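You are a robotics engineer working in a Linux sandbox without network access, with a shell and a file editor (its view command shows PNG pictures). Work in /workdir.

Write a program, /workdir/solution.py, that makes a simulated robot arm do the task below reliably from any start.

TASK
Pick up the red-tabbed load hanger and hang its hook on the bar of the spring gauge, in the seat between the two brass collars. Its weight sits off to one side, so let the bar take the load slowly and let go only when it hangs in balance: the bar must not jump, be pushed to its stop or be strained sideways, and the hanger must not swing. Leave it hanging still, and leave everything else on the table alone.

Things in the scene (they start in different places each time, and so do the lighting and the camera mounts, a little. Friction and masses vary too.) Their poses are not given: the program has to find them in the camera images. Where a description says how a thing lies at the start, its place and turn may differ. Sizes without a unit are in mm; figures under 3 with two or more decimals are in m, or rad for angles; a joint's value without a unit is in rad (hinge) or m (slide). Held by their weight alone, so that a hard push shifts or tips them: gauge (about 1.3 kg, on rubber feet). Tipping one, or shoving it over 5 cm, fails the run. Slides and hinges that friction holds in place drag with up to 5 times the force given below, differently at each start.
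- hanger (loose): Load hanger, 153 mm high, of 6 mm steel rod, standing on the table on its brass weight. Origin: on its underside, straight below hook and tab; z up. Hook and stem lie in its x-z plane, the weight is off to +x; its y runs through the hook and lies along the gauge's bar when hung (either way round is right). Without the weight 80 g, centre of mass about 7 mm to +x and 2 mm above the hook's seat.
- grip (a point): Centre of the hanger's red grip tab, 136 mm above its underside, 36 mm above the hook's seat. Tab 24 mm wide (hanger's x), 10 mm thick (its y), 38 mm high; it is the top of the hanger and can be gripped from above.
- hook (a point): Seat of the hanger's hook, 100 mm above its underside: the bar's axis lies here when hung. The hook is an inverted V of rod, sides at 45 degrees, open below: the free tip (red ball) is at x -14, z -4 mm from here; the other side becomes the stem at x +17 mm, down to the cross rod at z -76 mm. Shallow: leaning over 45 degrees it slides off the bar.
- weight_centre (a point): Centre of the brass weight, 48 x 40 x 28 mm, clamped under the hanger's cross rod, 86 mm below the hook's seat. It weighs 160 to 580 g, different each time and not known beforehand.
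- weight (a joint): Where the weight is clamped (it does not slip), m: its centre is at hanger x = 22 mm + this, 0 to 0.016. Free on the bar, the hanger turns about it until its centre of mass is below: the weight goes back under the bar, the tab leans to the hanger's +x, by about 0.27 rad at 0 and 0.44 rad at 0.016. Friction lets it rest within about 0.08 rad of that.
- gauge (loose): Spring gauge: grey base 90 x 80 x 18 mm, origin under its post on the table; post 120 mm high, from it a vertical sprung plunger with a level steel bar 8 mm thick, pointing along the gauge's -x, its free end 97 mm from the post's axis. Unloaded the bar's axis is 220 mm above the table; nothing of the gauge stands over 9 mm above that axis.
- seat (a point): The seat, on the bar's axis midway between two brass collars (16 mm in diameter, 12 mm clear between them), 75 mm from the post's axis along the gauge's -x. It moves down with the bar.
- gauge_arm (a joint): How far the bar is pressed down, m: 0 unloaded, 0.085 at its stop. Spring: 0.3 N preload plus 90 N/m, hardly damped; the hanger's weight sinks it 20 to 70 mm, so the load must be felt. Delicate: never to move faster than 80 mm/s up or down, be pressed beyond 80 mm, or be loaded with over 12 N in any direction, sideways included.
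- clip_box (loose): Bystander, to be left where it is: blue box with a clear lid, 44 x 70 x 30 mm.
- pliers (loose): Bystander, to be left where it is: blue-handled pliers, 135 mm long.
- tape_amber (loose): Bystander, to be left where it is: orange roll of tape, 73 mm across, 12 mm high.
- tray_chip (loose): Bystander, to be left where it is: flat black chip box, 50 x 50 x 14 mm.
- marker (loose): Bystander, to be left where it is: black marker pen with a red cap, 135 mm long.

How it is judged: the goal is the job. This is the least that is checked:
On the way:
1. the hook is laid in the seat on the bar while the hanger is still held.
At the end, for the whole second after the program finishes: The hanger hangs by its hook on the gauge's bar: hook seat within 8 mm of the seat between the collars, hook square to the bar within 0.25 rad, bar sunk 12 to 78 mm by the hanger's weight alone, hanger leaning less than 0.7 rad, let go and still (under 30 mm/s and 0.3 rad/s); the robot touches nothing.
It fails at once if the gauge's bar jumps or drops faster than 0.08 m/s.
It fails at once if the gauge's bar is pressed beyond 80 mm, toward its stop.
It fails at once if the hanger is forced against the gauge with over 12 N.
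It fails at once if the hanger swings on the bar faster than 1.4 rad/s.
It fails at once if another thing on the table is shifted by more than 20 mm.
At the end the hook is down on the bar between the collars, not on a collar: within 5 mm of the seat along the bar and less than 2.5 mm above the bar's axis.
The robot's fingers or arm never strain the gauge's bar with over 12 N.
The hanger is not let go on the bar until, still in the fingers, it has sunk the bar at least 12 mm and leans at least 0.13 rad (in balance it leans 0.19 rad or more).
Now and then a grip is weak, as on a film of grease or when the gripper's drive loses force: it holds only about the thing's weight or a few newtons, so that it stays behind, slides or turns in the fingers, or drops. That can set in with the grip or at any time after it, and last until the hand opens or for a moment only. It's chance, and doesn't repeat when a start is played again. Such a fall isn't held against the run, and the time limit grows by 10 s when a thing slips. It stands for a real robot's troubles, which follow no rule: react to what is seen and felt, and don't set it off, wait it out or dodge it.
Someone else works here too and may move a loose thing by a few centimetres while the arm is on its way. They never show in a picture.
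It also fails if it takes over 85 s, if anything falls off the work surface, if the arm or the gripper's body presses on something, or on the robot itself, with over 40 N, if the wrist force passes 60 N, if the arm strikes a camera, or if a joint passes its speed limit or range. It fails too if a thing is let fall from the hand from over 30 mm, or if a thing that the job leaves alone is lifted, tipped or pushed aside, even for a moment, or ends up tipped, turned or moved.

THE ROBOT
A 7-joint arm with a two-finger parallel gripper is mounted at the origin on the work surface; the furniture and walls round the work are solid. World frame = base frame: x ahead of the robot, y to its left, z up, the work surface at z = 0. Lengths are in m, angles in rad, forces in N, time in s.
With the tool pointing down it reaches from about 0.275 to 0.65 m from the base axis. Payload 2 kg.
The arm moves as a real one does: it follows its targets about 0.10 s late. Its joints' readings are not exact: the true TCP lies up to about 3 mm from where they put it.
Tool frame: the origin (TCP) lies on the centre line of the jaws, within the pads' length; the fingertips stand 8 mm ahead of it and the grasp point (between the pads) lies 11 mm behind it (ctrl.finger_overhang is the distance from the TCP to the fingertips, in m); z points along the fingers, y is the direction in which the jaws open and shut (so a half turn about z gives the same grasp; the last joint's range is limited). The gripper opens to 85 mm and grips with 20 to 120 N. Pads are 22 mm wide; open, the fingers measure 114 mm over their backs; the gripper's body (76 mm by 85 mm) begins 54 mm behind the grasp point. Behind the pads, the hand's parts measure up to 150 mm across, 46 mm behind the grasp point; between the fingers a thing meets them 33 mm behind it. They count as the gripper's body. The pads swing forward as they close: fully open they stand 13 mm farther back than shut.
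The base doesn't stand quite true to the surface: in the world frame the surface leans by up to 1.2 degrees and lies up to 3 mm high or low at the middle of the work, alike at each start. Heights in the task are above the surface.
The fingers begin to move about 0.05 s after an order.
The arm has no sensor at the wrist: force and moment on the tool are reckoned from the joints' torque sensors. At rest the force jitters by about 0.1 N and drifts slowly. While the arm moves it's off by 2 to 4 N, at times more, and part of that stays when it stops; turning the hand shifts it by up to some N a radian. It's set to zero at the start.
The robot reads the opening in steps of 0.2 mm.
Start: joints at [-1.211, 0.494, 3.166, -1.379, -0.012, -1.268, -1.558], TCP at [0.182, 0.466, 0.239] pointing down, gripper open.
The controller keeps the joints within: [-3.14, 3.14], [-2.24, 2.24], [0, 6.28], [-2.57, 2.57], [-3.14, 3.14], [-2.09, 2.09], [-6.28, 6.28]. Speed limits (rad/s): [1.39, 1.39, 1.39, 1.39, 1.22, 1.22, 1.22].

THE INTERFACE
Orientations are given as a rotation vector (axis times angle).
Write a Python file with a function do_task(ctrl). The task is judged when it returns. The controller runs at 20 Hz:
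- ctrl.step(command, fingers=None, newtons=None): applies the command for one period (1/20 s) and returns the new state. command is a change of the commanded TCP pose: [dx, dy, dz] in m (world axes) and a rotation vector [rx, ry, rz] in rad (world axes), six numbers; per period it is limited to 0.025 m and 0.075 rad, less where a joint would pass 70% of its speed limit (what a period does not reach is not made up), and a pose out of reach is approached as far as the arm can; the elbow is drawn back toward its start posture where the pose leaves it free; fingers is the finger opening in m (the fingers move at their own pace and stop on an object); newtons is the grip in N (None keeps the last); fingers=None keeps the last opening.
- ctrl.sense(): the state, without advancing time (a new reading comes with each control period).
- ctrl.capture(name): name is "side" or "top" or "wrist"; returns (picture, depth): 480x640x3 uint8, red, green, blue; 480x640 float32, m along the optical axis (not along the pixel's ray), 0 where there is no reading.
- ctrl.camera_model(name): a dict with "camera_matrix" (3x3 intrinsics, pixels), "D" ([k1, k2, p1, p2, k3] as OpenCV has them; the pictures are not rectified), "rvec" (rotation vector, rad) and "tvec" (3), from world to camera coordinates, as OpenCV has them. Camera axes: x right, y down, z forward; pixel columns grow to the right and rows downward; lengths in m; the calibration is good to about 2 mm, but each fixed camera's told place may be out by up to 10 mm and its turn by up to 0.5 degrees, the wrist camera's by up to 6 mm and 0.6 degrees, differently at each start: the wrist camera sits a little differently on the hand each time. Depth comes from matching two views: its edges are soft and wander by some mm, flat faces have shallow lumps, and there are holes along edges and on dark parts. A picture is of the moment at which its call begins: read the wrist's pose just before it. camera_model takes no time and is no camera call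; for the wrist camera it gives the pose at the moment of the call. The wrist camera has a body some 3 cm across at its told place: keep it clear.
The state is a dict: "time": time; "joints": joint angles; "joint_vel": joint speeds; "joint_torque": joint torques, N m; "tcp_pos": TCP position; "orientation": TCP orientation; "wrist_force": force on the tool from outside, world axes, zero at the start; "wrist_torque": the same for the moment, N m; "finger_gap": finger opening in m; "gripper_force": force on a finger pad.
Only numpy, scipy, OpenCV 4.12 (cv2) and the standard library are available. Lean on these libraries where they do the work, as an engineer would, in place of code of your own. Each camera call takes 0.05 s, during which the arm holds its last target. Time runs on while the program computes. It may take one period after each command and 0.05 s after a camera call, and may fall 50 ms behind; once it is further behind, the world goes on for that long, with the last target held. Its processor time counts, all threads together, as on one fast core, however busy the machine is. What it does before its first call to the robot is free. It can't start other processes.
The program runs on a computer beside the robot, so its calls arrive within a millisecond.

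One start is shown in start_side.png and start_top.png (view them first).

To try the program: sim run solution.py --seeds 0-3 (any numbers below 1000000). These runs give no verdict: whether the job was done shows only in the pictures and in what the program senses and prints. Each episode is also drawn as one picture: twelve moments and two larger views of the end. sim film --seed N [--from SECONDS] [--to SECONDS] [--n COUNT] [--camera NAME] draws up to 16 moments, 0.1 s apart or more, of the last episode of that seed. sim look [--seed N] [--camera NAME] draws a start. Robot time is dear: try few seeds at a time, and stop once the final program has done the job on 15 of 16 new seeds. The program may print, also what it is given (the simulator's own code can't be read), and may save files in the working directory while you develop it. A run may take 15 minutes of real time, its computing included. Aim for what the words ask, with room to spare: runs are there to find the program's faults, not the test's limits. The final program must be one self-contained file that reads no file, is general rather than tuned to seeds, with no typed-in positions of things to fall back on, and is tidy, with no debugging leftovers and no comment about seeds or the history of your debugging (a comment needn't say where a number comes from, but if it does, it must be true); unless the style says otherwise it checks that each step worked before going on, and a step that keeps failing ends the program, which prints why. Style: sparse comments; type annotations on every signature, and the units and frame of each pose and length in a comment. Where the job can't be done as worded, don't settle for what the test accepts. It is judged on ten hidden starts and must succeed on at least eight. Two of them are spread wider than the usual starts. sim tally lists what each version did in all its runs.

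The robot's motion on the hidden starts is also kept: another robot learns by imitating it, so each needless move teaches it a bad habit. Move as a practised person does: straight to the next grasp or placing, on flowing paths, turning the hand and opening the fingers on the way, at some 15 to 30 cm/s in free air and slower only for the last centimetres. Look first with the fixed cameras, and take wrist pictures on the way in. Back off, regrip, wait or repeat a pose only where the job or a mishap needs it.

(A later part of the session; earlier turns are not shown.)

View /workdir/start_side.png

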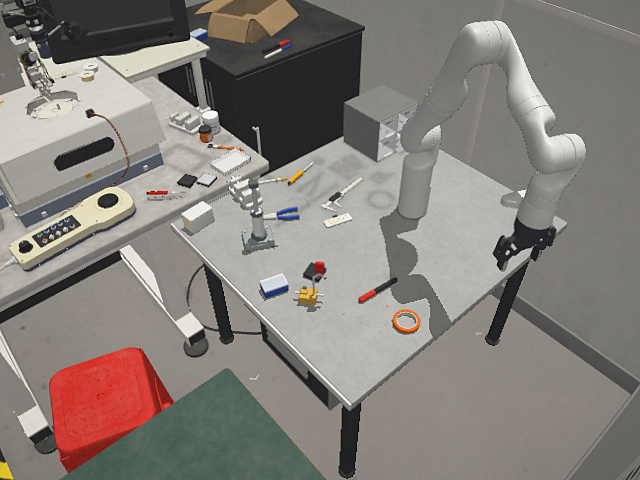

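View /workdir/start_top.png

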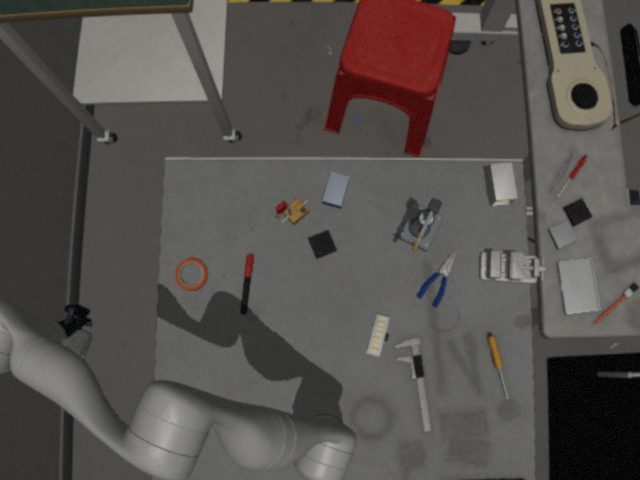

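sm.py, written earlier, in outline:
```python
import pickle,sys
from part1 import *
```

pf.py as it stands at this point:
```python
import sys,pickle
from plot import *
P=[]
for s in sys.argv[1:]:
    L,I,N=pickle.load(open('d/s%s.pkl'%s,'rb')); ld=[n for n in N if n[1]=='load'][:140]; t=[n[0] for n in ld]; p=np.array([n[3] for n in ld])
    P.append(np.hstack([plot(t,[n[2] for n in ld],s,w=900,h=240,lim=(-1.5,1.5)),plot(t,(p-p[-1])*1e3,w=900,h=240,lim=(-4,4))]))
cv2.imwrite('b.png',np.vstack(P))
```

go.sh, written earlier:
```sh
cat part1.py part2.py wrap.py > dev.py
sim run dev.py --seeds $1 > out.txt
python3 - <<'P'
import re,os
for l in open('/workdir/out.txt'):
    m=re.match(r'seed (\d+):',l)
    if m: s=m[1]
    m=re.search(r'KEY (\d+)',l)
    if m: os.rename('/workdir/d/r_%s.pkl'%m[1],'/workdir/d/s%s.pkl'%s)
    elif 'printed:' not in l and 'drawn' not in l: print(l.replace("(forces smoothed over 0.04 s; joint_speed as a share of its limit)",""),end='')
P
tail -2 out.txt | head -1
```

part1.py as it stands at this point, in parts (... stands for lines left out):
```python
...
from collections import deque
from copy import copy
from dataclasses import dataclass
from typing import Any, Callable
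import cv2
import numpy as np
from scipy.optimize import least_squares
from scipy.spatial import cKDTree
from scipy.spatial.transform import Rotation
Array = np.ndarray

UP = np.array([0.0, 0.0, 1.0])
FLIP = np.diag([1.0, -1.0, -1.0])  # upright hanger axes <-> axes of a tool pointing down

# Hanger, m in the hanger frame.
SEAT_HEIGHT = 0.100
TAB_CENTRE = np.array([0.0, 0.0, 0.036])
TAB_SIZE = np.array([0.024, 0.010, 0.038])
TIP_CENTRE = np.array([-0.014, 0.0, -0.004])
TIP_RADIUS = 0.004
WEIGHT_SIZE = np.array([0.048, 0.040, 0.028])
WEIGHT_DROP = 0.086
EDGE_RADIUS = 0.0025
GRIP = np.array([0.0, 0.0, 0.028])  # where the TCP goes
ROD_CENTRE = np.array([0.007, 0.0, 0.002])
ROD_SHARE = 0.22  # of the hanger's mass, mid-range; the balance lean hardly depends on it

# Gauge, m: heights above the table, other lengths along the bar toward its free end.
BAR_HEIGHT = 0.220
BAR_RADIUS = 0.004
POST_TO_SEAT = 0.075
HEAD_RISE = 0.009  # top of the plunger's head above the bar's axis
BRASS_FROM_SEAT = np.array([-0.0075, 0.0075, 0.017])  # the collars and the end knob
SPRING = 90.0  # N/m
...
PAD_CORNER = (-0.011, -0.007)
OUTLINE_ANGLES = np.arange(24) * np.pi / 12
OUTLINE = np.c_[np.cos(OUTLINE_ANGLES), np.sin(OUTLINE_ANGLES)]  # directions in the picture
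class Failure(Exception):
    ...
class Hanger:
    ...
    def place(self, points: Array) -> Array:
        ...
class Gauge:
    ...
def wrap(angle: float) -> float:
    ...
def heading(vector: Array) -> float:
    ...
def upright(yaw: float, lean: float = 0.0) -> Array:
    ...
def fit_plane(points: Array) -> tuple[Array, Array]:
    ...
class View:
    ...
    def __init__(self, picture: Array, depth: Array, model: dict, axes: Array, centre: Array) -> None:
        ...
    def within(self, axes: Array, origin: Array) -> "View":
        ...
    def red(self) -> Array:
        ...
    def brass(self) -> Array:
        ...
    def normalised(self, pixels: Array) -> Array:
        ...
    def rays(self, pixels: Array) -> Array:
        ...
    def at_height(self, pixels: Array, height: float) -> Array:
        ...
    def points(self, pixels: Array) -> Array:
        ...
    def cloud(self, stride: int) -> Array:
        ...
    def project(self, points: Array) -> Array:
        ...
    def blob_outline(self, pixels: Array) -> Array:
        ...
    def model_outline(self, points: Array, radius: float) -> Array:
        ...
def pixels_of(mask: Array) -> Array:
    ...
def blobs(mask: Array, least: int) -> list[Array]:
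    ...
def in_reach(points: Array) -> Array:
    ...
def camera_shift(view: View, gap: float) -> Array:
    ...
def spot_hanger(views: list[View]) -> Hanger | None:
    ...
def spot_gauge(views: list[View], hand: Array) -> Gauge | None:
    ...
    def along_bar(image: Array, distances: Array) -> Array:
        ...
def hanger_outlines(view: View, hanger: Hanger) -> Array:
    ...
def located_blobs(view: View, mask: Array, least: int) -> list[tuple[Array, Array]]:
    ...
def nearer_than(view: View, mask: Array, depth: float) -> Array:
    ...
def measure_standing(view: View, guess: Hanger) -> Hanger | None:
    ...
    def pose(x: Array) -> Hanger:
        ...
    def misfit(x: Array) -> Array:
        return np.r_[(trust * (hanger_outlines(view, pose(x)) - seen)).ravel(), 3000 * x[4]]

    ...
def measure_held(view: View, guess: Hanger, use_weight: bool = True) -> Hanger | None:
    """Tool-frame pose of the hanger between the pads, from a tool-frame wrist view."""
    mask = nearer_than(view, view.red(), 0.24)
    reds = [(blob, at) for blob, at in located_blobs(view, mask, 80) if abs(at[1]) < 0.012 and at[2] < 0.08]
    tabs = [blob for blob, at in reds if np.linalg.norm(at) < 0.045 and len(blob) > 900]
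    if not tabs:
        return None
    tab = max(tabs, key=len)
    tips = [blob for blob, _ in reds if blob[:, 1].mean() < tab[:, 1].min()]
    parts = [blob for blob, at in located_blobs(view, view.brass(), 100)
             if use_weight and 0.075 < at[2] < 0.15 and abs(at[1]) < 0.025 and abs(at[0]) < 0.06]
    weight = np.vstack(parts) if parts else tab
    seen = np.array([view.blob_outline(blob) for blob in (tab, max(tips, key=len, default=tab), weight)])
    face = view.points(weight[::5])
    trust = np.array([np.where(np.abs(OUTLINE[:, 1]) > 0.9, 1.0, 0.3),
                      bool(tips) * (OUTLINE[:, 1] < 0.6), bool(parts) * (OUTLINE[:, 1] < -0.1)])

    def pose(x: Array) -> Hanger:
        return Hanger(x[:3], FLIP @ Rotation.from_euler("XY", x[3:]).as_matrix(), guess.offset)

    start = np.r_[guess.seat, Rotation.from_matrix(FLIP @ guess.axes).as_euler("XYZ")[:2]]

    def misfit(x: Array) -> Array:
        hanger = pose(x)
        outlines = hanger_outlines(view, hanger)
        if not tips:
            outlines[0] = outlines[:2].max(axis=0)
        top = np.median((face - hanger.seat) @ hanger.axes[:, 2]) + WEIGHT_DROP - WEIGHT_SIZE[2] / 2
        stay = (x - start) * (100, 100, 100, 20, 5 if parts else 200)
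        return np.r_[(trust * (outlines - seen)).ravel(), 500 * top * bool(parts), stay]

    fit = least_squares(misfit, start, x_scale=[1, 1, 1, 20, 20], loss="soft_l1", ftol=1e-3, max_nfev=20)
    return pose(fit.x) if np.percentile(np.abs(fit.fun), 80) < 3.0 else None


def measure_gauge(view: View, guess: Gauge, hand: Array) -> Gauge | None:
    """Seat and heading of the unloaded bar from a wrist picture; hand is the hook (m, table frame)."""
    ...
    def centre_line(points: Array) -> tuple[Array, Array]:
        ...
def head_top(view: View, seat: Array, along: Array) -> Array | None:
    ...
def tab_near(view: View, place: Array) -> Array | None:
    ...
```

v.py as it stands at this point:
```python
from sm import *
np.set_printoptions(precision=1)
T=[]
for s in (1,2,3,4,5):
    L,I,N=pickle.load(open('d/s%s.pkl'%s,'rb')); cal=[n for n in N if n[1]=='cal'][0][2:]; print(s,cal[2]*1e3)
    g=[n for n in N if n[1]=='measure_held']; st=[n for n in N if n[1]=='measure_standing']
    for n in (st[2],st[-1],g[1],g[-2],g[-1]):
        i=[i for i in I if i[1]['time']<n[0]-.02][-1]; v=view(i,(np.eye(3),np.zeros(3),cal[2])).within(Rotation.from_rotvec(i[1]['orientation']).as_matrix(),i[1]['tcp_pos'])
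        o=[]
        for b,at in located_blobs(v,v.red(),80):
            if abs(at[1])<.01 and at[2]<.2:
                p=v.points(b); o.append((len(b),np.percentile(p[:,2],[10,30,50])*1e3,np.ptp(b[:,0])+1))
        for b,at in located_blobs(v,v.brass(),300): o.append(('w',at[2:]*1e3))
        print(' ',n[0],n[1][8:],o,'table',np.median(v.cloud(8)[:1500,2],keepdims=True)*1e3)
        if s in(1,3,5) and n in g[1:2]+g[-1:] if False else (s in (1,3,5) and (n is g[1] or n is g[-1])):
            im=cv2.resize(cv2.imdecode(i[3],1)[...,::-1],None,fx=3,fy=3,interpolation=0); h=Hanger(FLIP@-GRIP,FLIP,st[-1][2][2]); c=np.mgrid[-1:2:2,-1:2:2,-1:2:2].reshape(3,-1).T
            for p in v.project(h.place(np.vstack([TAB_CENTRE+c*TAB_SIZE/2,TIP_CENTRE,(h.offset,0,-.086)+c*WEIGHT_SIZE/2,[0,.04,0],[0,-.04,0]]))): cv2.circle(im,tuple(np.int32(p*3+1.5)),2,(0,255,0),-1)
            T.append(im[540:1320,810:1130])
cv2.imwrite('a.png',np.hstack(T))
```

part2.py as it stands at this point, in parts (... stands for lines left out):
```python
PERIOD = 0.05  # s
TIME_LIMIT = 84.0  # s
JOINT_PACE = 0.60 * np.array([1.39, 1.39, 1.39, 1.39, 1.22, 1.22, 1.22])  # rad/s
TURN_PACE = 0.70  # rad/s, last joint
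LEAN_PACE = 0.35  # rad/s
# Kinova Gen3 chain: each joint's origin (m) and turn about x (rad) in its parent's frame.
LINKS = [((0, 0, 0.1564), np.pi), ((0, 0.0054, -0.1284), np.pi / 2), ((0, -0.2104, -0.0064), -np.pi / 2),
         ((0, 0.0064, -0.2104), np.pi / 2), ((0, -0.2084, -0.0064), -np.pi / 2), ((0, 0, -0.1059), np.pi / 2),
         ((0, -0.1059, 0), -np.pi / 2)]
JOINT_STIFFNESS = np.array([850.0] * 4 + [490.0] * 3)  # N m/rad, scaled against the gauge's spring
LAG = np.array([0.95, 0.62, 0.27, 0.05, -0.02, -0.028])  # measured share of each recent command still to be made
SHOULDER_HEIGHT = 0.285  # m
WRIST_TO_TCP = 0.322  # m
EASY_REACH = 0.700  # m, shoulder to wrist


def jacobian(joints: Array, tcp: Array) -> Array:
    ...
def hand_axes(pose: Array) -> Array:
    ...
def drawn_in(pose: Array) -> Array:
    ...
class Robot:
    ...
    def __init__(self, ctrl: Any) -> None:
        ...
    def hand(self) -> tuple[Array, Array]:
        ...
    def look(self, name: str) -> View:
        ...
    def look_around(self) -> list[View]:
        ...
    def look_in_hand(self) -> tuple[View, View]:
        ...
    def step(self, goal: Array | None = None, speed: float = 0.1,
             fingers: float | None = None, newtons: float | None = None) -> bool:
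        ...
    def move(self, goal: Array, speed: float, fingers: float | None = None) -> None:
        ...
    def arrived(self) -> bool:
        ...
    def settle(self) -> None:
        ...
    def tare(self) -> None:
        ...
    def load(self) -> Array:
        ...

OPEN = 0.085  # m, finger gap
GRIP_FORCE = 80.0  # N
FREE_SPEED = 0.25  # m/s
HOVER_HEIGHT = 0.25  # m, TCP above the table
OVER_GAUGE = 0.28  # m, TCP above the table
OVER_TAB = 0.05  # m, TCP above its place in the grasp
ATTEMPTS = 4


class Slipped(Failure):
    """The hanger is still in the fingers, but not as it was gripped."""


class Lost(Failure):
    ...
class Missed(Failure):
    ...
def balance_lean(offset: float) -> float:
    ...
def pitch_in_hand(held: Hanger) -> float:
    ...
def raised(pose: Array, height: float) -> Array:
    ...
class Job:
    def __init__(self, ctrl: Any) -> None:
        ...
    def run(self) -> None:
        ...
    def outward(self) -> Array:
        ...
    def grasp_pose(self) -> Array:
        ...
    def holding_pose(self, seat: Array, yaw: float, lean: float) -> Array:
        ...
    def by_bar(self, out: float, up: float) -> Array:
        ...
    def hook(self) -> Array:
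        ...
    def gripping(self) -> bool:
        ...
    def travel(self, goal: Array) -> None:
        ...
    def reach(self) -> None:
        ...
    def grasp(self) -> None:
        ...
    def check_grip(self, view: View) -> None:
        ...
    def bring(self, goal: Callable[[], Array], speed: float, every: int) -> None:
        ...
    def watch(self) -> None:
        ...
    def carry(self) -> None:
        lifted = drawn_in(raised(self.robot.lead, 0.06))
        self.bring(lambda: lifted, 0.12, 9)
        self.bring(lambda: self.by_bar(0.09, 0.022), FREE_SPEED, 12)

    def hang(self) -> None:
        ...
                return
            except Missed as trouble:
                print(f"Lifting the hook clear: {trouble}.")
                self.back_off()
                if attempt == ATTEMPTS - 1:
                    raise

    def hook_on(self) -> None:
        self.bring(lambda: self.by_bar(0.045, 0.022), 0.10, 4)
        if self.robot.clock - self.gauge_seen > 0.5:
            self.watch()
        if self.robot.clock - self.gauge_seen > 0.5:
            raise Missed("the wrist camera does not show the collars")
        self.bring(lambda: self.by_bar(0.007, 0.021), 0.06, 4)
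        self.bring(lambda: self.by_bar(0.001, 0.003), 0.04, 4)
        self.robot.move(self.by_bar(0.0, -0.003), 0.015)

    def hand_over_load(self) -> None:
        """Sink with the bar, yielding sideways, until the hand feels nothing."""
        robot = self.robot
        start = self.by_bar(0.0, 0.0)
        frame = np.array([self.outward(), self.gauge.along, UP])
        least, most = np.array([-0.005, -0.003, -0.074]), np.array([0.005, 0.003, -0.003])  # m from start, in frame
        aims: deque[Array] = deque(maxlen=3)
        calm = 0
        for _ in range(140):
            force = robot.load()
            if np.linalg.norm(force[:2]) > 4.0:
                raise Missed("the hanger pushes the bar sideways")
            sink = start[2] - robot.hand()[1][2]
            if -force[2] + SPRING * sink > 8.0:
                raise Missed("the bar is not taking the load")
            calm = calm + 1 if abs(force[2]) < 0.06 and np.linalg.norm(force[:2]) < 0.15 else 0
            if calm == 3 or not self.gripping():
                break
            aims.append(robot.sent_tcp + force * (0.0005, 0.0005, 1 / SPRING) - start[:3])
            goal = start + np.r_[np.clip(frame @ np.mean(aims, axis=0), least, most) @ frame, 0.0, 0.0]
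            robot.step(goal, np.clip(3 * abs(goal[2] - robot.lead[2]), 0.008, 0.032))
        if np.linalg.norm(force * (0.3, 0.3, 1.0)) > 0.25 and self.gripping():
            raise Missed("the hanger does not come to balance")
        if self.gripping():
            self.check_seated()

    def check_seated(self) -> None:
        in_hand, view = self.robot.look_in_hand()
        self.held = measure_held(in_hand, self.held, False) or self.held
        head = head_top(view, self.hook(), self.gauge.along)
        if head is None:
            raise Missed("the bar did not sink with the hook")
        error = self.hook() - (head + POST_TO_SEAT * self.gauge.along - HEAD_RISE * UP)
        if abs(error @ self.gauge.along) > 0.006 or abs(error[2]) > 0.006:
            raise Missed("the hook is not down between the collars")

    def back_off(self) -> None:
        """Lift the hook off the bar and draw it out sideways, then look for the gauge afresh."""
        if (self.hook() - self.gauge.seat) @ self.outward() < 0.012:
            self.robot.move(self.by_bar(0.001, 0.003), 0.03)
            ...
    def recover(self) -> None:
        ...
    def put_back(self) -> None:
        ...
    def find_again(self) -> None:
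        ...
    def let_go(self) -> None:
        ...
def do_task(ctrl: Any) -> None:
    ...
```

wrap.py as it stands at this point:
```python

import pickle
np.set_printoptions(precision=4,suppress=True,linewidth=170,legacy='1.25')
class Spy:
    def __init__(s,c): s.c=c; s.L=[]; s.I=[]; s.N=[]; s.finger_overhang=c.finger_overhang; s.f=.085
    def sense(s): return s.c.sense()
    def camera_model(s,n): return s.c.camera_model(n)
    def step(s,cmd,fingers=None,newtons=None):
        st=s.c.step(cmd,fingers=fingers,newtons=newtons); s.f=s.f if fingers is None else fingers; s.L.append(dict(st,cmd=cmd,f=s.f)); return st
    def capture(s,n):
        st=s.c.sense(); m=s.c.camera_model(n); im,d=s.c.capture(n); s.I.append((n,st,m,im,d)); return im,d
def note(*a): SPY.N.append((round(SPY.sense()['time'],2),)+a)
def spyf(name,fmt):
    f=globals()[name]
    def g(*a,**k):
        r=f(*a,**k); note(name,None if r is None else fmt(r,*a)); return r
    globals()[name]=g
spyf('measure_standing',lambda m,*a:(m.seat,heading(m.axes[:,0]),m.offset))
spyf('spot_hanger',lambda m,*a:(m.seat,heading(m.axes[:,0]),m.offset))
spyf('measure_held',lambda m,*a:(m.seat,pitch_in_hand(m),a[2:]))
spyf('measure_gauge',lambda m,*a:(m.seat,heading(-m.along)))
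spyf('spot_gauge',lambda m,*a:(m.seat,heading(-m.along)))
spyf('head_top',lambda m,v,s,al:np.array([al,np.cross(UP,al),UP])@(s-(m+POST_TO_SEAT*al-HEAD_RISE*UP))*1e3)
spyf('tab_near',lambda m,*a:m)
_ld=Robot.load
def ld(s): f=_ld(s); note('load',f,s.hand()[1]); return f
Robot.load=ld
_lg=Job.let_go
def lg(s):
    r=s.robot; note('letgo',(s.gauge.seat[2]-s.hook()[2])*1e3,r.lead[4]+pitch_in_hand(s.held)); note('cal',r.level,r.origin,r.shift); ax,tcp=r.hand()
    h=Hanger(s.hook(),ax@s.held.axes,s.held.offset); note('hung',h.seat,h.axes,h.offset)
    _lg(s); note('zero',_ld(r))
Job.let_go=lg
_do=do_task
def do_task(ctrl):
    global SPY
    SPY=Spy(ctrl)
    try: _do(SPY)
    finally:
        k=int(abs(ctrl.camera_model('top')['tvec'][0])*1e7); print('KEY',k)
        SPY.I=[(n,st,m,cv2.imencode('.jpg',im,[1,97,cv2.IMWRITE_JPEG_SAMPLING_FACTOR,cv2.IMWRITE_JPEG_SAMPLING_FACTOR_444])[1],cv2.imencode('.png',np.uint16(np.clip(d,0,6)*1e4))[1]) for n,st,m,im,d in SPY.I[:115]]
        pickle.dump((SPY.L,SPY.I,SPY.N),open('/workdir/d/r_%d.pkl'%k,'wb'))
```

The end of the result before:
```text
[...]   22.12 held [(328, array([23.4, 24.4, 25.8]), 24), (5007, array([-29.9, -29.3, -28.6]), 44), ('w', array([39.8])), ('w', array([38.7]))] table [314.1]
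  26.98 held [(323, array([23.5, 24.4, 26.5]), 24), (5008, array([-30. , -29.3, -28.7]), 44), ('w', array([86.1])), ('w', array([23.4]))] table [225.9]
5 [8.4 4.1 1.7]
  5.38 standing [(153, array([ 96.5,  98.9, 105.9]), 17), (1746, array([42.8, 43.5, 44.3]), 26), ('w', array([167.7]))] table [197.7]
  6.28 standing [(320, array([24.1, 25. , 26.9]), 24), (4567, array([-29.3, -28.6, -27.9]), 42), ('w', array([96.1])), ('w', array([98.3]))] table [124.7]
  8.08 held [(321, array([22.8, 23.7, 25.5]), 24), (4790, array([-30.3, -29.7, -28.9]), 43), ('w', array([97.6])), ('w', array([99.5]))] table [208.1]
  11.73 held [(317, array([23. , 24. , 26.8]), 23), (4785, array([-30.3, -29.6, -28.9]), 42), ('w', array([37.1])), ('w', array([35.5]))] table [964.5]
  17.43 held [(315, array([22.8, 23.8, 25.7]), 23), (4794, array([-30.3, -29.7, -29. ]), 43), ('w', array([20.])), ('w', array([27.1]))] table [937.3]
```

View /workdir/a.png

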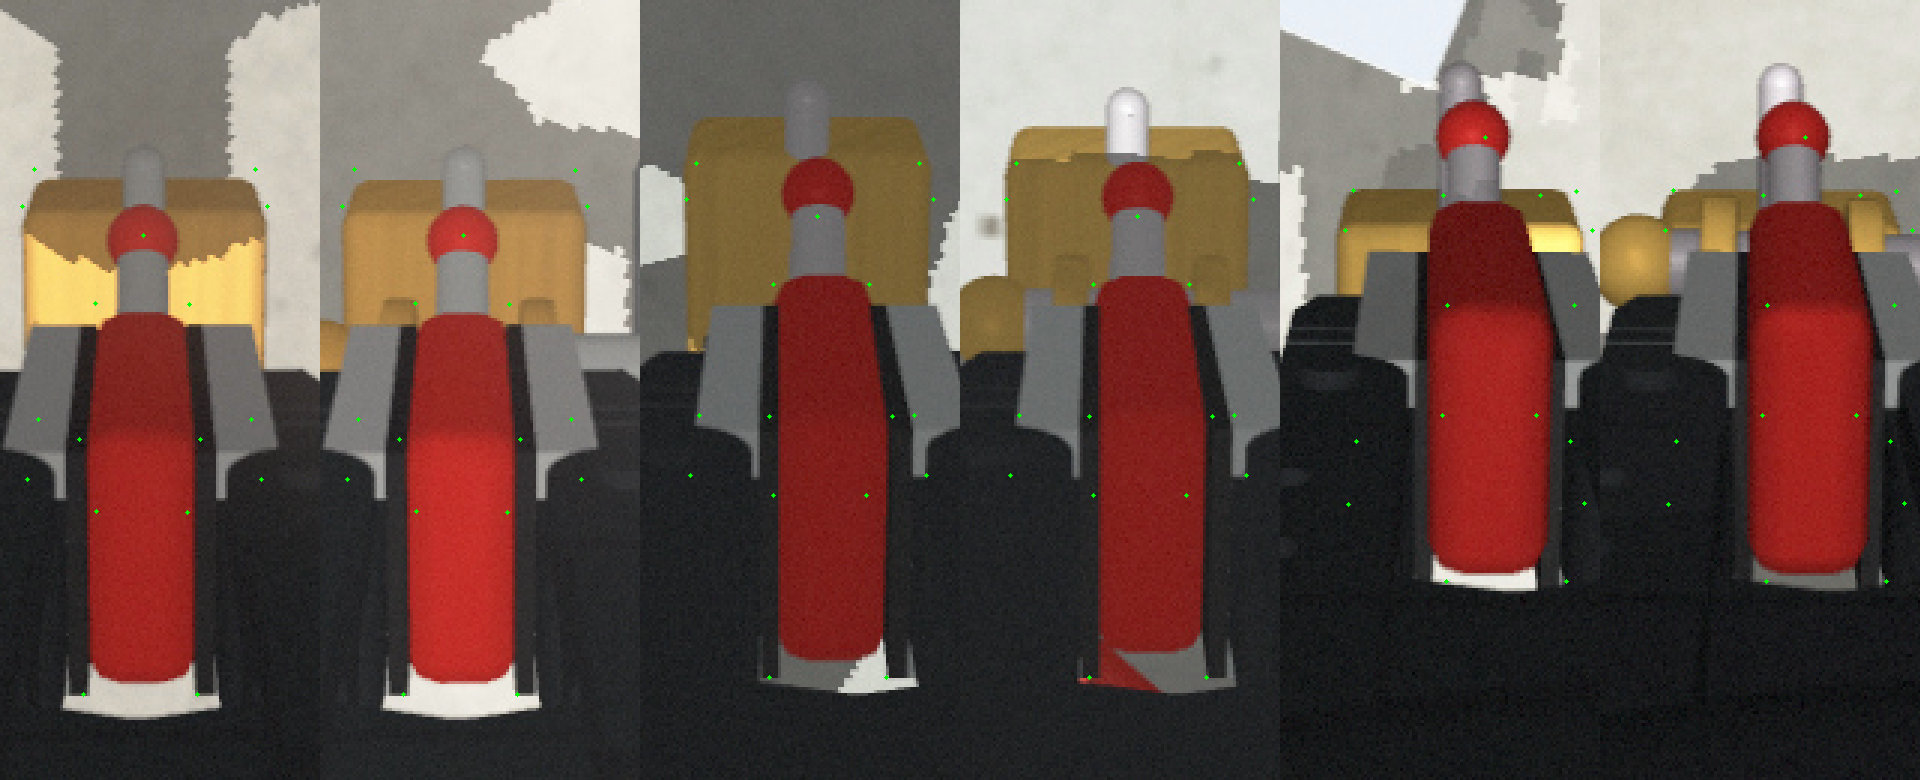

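```bash
cd /workdir; python3 - <<'E'
s=open('part1.py').read()
s=s.replace("TAB_SIZE = np.array([0.024, 0.010, 0.038])","TAB_SIZE = np.array([0.024, 0.010, 0.034])  # as its outline shows\nTAB_TOP = 0.053")
s=s.replace("3000 * x[4]]","20000 * x[4]]")
s=s.replace("face = view.points(weight[::5])","face = view.points(tab[::10])")
s=s.replace("top = np.median((face - hanger.seat) @ hanger.axes[:, 2]) + WEIGHT_DROP - WEIGHT_SIZE[2] / 2","top = np.percentile((face - hanger.seat) @ hanger.axes[:, 2], 70) - TAB_TOP")
s=s.replace("500 * top * bool(parts), stay]","[1000 * top] * 10, stay]")
s=s.replace('''x_scale=[1, 1, 1, 20, 20], loss="soft_l1"''','''x_scale=[1, 1, 1, 20, 20], loss="soft_l1"''')
open('part1.py','w').write(s)
E
cat > v.py <<'E'
from sm import *
import part1
D=[]
for s in (1,2,4,5):
    L,I,N=pickle.load(open('d/s%s.pkl'%s,'rb')); cal=[n for n in N if n[1]=='cal'][0][2:]
    g=[n for n in N if n[1]=='measure_held']; st=[n for n in N if n[1]=='measure_standing']
    f=lambda n:[i for i in I if i[1]['time']<n[0]-.02][-1]; i=f(g[1])
    D.append((view(i,(np.eye(3),np.zeros(3),cal[2])).within(Rotation.from_rotvec(i[1]['orientation']).as_matrix(),i[1]['tcp_pos']),[view(f(n),cal) for n in st[-4::3]],Hanger(st[-1][2][0],np.eye(3),st[-1][2][2])))
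ls=part1.least_squares;C=[]
def spy(*a,**k): r=ls(*a,**k); C.append(r.cost); return r
part1.least_squares=spy
for bot in(.015,.017,.019):
  for r in (.002,.0025,.003,.0035):
    part1.TAB_CENTRE[2]=(bot+.053)/2; part1.TAB_SIZE[2]=.053-bot; part1.EDGE_RADIUS=r; C.clear(); o=[]
    for v,vs,h in D:
        a=[measure_standing(x,h) for x in vs]; m=measure_held(v,Hanger(FLIP@-GRIP,FLIP,a[0].offset)); o.append(np.r_[m.seat*1e3,(FLIP@m.axes)[0,2],a[0].offset*1e3,(a[1].seat-a[0].seat)*1e3])
    print(bot,r,np.reshape(C,(-1,3)).sum(0),np.mean(o,0))
E
python3 v.py
```

```text
Traceback (most recent call last):
  File "/workdir/v.py", line 16, in <module>
    a=[measure_standing(x,h) for x in vs]; m=measure_held(v,Hanger(FLIP@-GRIP,FLIP,a[0].offset)); o.append(np.r_[m.seat*1e3,(FLIP@m.axes)[0,2],a[0].offset*1e3,(a[1].seat-a[0].seat)*1e3])
                                                                                                                                                                ^^^^^^^^^
AttributeError: 'NoneType' object has no attribute 'seat'
```

```bash
cd /workdir; sed -i 's/,(a\[1\].seat-a\[0\].seat)\*1e3\]/,a[1] is None]/; s/C.append(r.cost); return r/C.append(r.cost); FF.append(r.fun); return r/; s/^ls=/FF=[];ls=/' v.py; cat >> v.py <<'E'
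np.set_printoptions(precision=1,linewidth=200)
for f in FF[12*9:12*10]: print(f[:72:2],np.percentile(abs(f),80).round(1))
E
python3 v.py
```

```text
0.015 0.002 [126.85 179.7   53.67] [-1.08  1.03 24.65  0.   31.09  0.5 ]
0.015 0.0025 [66.43 93.16 32.27] [-1.04  1.03 24.56  0.   30.98  0.  ]
0.015 0.003 [28.6  40.88 18.1 ] [-1.02  1.03 24.44  0.01 30.89  0.  ]
0.015 0.0035 [30.39 55.16 15.13] [-1.07  1.03 24.28  0.01 30.88  0.  ]
0.017 0.002 [100.56 136.7   31.59] [-1.13  1.03 24.63  0.   31.15  0.25]
0.017 0.0025 [45.85 59.82 15.57] [-1.14  1.03 24.51  0.   31.08  0.  ]
0.017 0.003 [22.54 35.93 12.87] [-1.19  1.03 24.35  0.01 31.05  0.  ]
0.017 0.0035 [41.09 79.8  24.13] [-1.23  1.04 24.23  0.01 31.07  0.  ]
0.019 0.002 [ 80.33 105.05  21.67] [-1.25  1.03 24.58  0.   31.28  0.  ]
0.019 0.0025 [37.43 51.02 18.62] [-1.29  1.03 24.44  0.   31.24  0.  ]
0.019 0.003 [30.61 58.39 28.12] [-1.29  1.04 24.32  0.01 31.21  0.  ]
0.019 0.0035 [ 60.9  119.34  46.19] [-1.28  1.04 24.23  0.01 31.22  0.  ]
[ 0.5  0.3 -0.4 -0.5 -0.3  0.1  0.2  0.7  0.2 -0.6 -0.   0.5 -0.1 -0.1  0.5  2.   0.4 -0.2 -0.2 -0.3 -0.3 -0.3 -0.1 -0.1 -0.2  0.3  0.3 -0.2  0.3  0.3  0.1  0.6  0.2  0.2  0.3  0.5] 0.5
[-0.1  0.5 -0.7 -2.1 -0.8  0.4 -0.3  0.3 -0.3 -1.9 -0.6  0.6 -0.  -0.2  0.3  2.1  0.2 -0.3  0.2 -0.1 -0.1  0.1 -0.2  0.  -0.   0.2  0.1  0.1  0.4  0.5 -0.3  0.6  0.2 -0.4  0.4  0.6] 0.6
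[ 0.2  0.1 -0.  -1.7  0.   0.4  0.3  0.1  0.1 -1.7 -0.1  0.1  0.1 -0.8 -0.   0.  -0.  -1.1 -0.3 -0.4  0.1 -0.1  0.2 -0.2  0.   0.   0.   0.   0.   0.   0.   0.5 -0.1 -0.2  0.   0.4] 0.3
[ 0.1  0.6 -0.5 -1.1  0.   0.9 -0.5  0.5 -0.4 -1.3 -0.1  0.6 -0.3 -0.6 -0.4  1.3 -0.3 -0.5 -0.2  0.   0.2  0.2 -0.1 -0.3 -0.   0.4  0.3 -0.1  0.7  0.6 -0.5  0.2  0.4  0.5  0.6  0.7] 0.6
[-0.3  0.3 -0.5 -2.  -0.3  0.6  0.1  0.5 -0.8 -1.5 -0.2  0.8 -0.4 -0.3  0.4  1.9 -0.  -0.4 -0.3 -0.2  0.1 -0.1 -0.1 -0.3  0.3  0.5  0.4  0.4  0.4  0.4 -0.2  0.3  0.3  0.3  0.5  0.3] 0.7
[ 0.5  0.4 -0.1 -0.6 -0.   0.2  0.3  0.1 -0.3 -2.4 -0.1  0.3 -0.4 -0.6  0.   0.   0.  -0.4 -0.1  0.   0.3  0.7 -0.  -0.   0.   0.   0.   0.   0.   0.  -0.   0.   0.1 -0.6  0.1  0.1] 0.3
[ 0.4  0.7  0.   0.   0.7  0.8 -0.2  1.   0.6 -0.2  0.5  1.1 -0.1 -0.5  0.   1.7  0.2 -0.4  0.2  0.1  0.2  0.5  0.1 -0.1  0.4  0.8  1.1 -0.3  0.7  0.6  0.5  0.5  0.8  0.3  0.6  0.8] 0.7
[ 0.2  0.8 -0.3 -0.7  0.4  1.1  0.3  0.7  0.1 -1.3  0.3  1.4 -0.2 -0.6 -0.4  1.6 -0.2 -0.5  0.2  0.2  0.2  0.4  0.  -0.2  0.2  1.1  1.6 -1.1  0.8  0.6 -0.1  0.7  0.7 -0.1  0.9  1. ] 0.9
[-0.3 -0.2 -0.3 -0.7  0.2  0.4 -0.1  0.3  0.1 -0.9  0.1  0.3 -0.3 -0.7  0.   0.  -0.  -1.5 -0.6 -0.4 -0.3  0.   0.  -0.1  0.   0.   0.   0.   0.   0.   0.   0.5  0.5 -0.7 -0.3  0.3] 0.4
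[ 0.6  0.6  0.5 -0.6  0.6  1.3  0.2  0.8  0.8 -0.4  0.7  1.1 -0.2 -0.3  0.1  1.3  0.  -0.4  0.2 -0.   0.2  0.1  0.2  0.1  0.3  0.9  0.9 -0.3  0.9  0.6  0.2  0.7  0.6  0.2  0.6  0.9] 0.8
[ 0.4  1.3  0.4  0.1  0.6  1.3  0.2  0.8  0.7 -0.4  0.4  1.  -0.1 -0.7 -0.2  1.4 -0.4 -0.6 -0.1  0.2  0.4  0.4  0.3  0.2  0.1  1.1  1.  -0.9  1.3  0.9  0.5  0.9  0.6  0.3  0.9  1.1] 0.9
[-0.3  0.1 -0.1 -0.3  0.2  0.3  0.   0.1  0.  -1.1  0.1  0.2  0.1 -0.8  0.   0.  -0.  -0.9 -0.4 -0.1  0.3  0.   0.2  0.2  0.   0.   0.   0.   0.   0.   0.   0.4  0.1 -0.8 -0.3  0.5] 0.3
```

```bash
cd /workdir; python3 - <<'E'
s=open('part1.py').read()
s=s.replace("TAB_CENTRE = np.array([0.0, 0.0, 0.036])","TAB_CENTRE = np.array([0.0, 0.0, 0.035])").replace("0.010, 0.034])","0.010, 0.036])").replace("EDGE_RADIUS = 0.0025","EDGE_RADIUS = 0.003").replace("0.0, 0.028])","0.0, 0.026])").replace("80) < 2.0","80) < 2.5")
open('part1.py','w').write(s)
s=open('part2.py').read()
s=s.replace("[850.0] * 4 + [490.0] * 3","[800.0] * 4 + [460.0] * 3")
a=s.index("    def hook_on"); b=s.index("    def check_seated")
s=s[:a]+'''    def hook_on(self) -> None:
        robot = self.robot
        self.bring(lambda: self.by_bar(0.04, 0.022), 0.08, 4)
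        deadline = robot.clock + 0.8
        while robot.clock - self.gauge_seen > 0.5:
            if robot.clock > deadline:
                raise Missed("the wrist camera does not show the collars")
            self.watch()
            robot.step()
        self.bring(lambda: self.by_bar(0.007, 0.021), 0.05, 4)
        self.bring(lambda: self.by_bar(0.001, 0.003), 0.035, 5)
        robot.move(self.by_bar(0.0, -0.003), 0.015)

    def hand_over_load(self) -> None:
        """Sink with the bar, yielding sideways, until the hand feels nothing."""
        robot = self.robot
        start = self.by_bar(0.0, 0.0)
        level = np.array([self.outward()[:2], self.gauge.along[:2]])
        play = np.array([0.005, 0.002])  # m across and along the bar
        heights: deque[float] = deque(maxlen=5)  # m, estimates of the TCP's height in balance
        rest = 0
        for _ in range(160):
            if not self.gripping():
                return
            force = robot.load()
            if np.linalg.norm(force[:2]) > 4.0:
                raise Missed("the hanger pushes the bar sideways")
            if SPRING * (start[2] - robot.hand()[1][2]) - force[2] > 8.0:
                raise Missed("the bar is not taking the load")
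            if rest > BRAKING_PERIODS:
                if abs(force[2]) > 0.1:
                    heights.clear()
                    rest = 0
                elif np.linalg.norm(force[:2]) < 0.3 or rest > 2 * BRAKING_PERIODS:
                    return self.check_seated()
            if rest == 0:  # braking upsets the reading, so the aim stays fixed until the hand is at rest
                heights.append(robot.hand()[1][2] + force[2] / SPRING)
            aim = np.clip(np.mean(heights), start[2] - DEEPEST_SINK, start[2] - 0.003)
            yielded = robot.sent_tcp[:2] + 0.0005 * force[:2] - start[:2]
            stride = np.clip(aim - robot.lead[2], -SINK_SPEED * PERIOD, SINK_SPEED * PERIOD)
            rest = rest + 1 if abs(stride) < SINK_SPEED * PERIOD else 0
            robot.step(np.r_[start[:2] + np.clip(level @ yielded, -play, play) @ level, robot.lead[2] + stride, start[3:]])
        raise Missed("the hanger does not come to balance")

'''+s[b:]
s=s.replace("ATTEMPTS = 4","STAND_OFF = 0.11  # m, hook beside the bar\nSINK_SPEED = 0.03  # m/s\nDEEPEST_SINK = 0.073  # m\nBRAKING_PERIODS = 17\nATTEMPTS = 4").replace("self.by_bar(0.09, 0.022), FREE_SPEED","self.by_bar(STAND_OFF, 0.022), FREE_SPEED")
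open('part2.py','w').write(s)
s=open('wrap.py').read()
s=s.replace("_lg(s); note","_lg(s); [r.step() for _ in range(12)]; note")
open('wrap.py','w').write(s)
E
bash go.sh 3-8; python3 sm.py 3 8; python3 pf.py 3 4 5 6 7 8
```

View /workdir/b.png

```text
seed 3: ran (19.54 s, 0.34 s of it while the program computed)
  peaks : {'wrist_N': 5.94, 'joint_speed': 0.69}; upsets: ['hanger was moved 25 mm at 4.5 s']
    The hanger hangs still on the bar.
seed 4: ran (17.89 s, 0.34 s of it while the program computed)
  peaks : {'wrist_N': 7.34, 'joint_speed': 0.6}
    The hanger hangs still on the bar.
seed 5: ran (19.52 s, 0.32 s of it while the program computed)
  peaks : {'wrist_N': 6.48, 'joint_speed': 0.63}
    The hanger hangs still on the bar.
seed 6: ran (18.73 s, 0.33 s of it while the program computed)
  peaks : {'wrist_N': 3.74, 'joint_speed': 0.59}
    The hanger hangs still on the bar.
seed 7: ran (18.42 s, 0.32 s of it while the program computed)
  peaks : {'wrist_N': 4.75, 'joint_speed': 0.66}
    The hanger hangs still on the bar.
seed 8: ran (18.99 s, 0.39 s of it while the program computed)
  peaks : {'wrist_N': 4.51, 'joint_speed': 0.56}; upsets: ['hanger was moved 16 mm at 3.1 s']
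    The hanger hangs still on the bar.
6 run
seed 8 drawn, picture: /workdir/pics/film_27_8.png
3 coarse 30 -0.00 7 -0.08 st 6/6 g 3 W -3.4 lat 0.8 n 62 head [-2.73 -1.02 -0.51] sink 38.1 lean 0.30 zero [ 0.32 -0.12  0.35] T 18.02 tabpx [-1.15  0.43] 4 1.44
4 coarse 12 -0.00 14 0.12 st 6/6 g 4 W -5.5 lat 0.7 n 79 head [-0.87  0.77 -0.9 ] sink 63.0 lean 0.37 zero [0.2  0.08 0.2 ] T 16.39 tabpx [-0.26 -3.58] 4 0.92
5 coarse 8 0.01 4 -0.14 st 6/6 g 4 W -4.7 lat 0.6 n 72 head [-2.88 -3.05 -1.03] sink 52.2 lean 0.44 zero [ 0.28 -0.18  0.21] T 18.03 tabpx [ 0.25 -0.56] 5 1.3
6 coarse 5 -0.06 11 0.06 st 6/7 g 5 W -1.7 lat 1.7 n 67 head [-3.73  0.67 -0.78] sink 19.3 lean 0.30 zero [ 1.02 -0.33  0.78] T 17.21 tabpx [-0.57  0.44] 4 1.04
7 coarse 2 -0.02 3 -0.07 st 6/6 g 4 W -3.1 lat 0.9 n 60 head [-2.84  0.06 -0.76] sink 34.2 lean 0.36 zero [ 0.25 -0.17  0.28] T 16.91 tabpx [0.23 0.96] 5 1.42
8 coarse 11 0.02 13 0.07 st 9/9 g 5 W -2.7 lat 0.8 n 55 head [-2.39  1.29 -0.91] sink 30.2 lean 0.36 zero [ 0.56 -0.14  0.53] T 17.41 tabpx [0.99 0.35] 11 2.58
```

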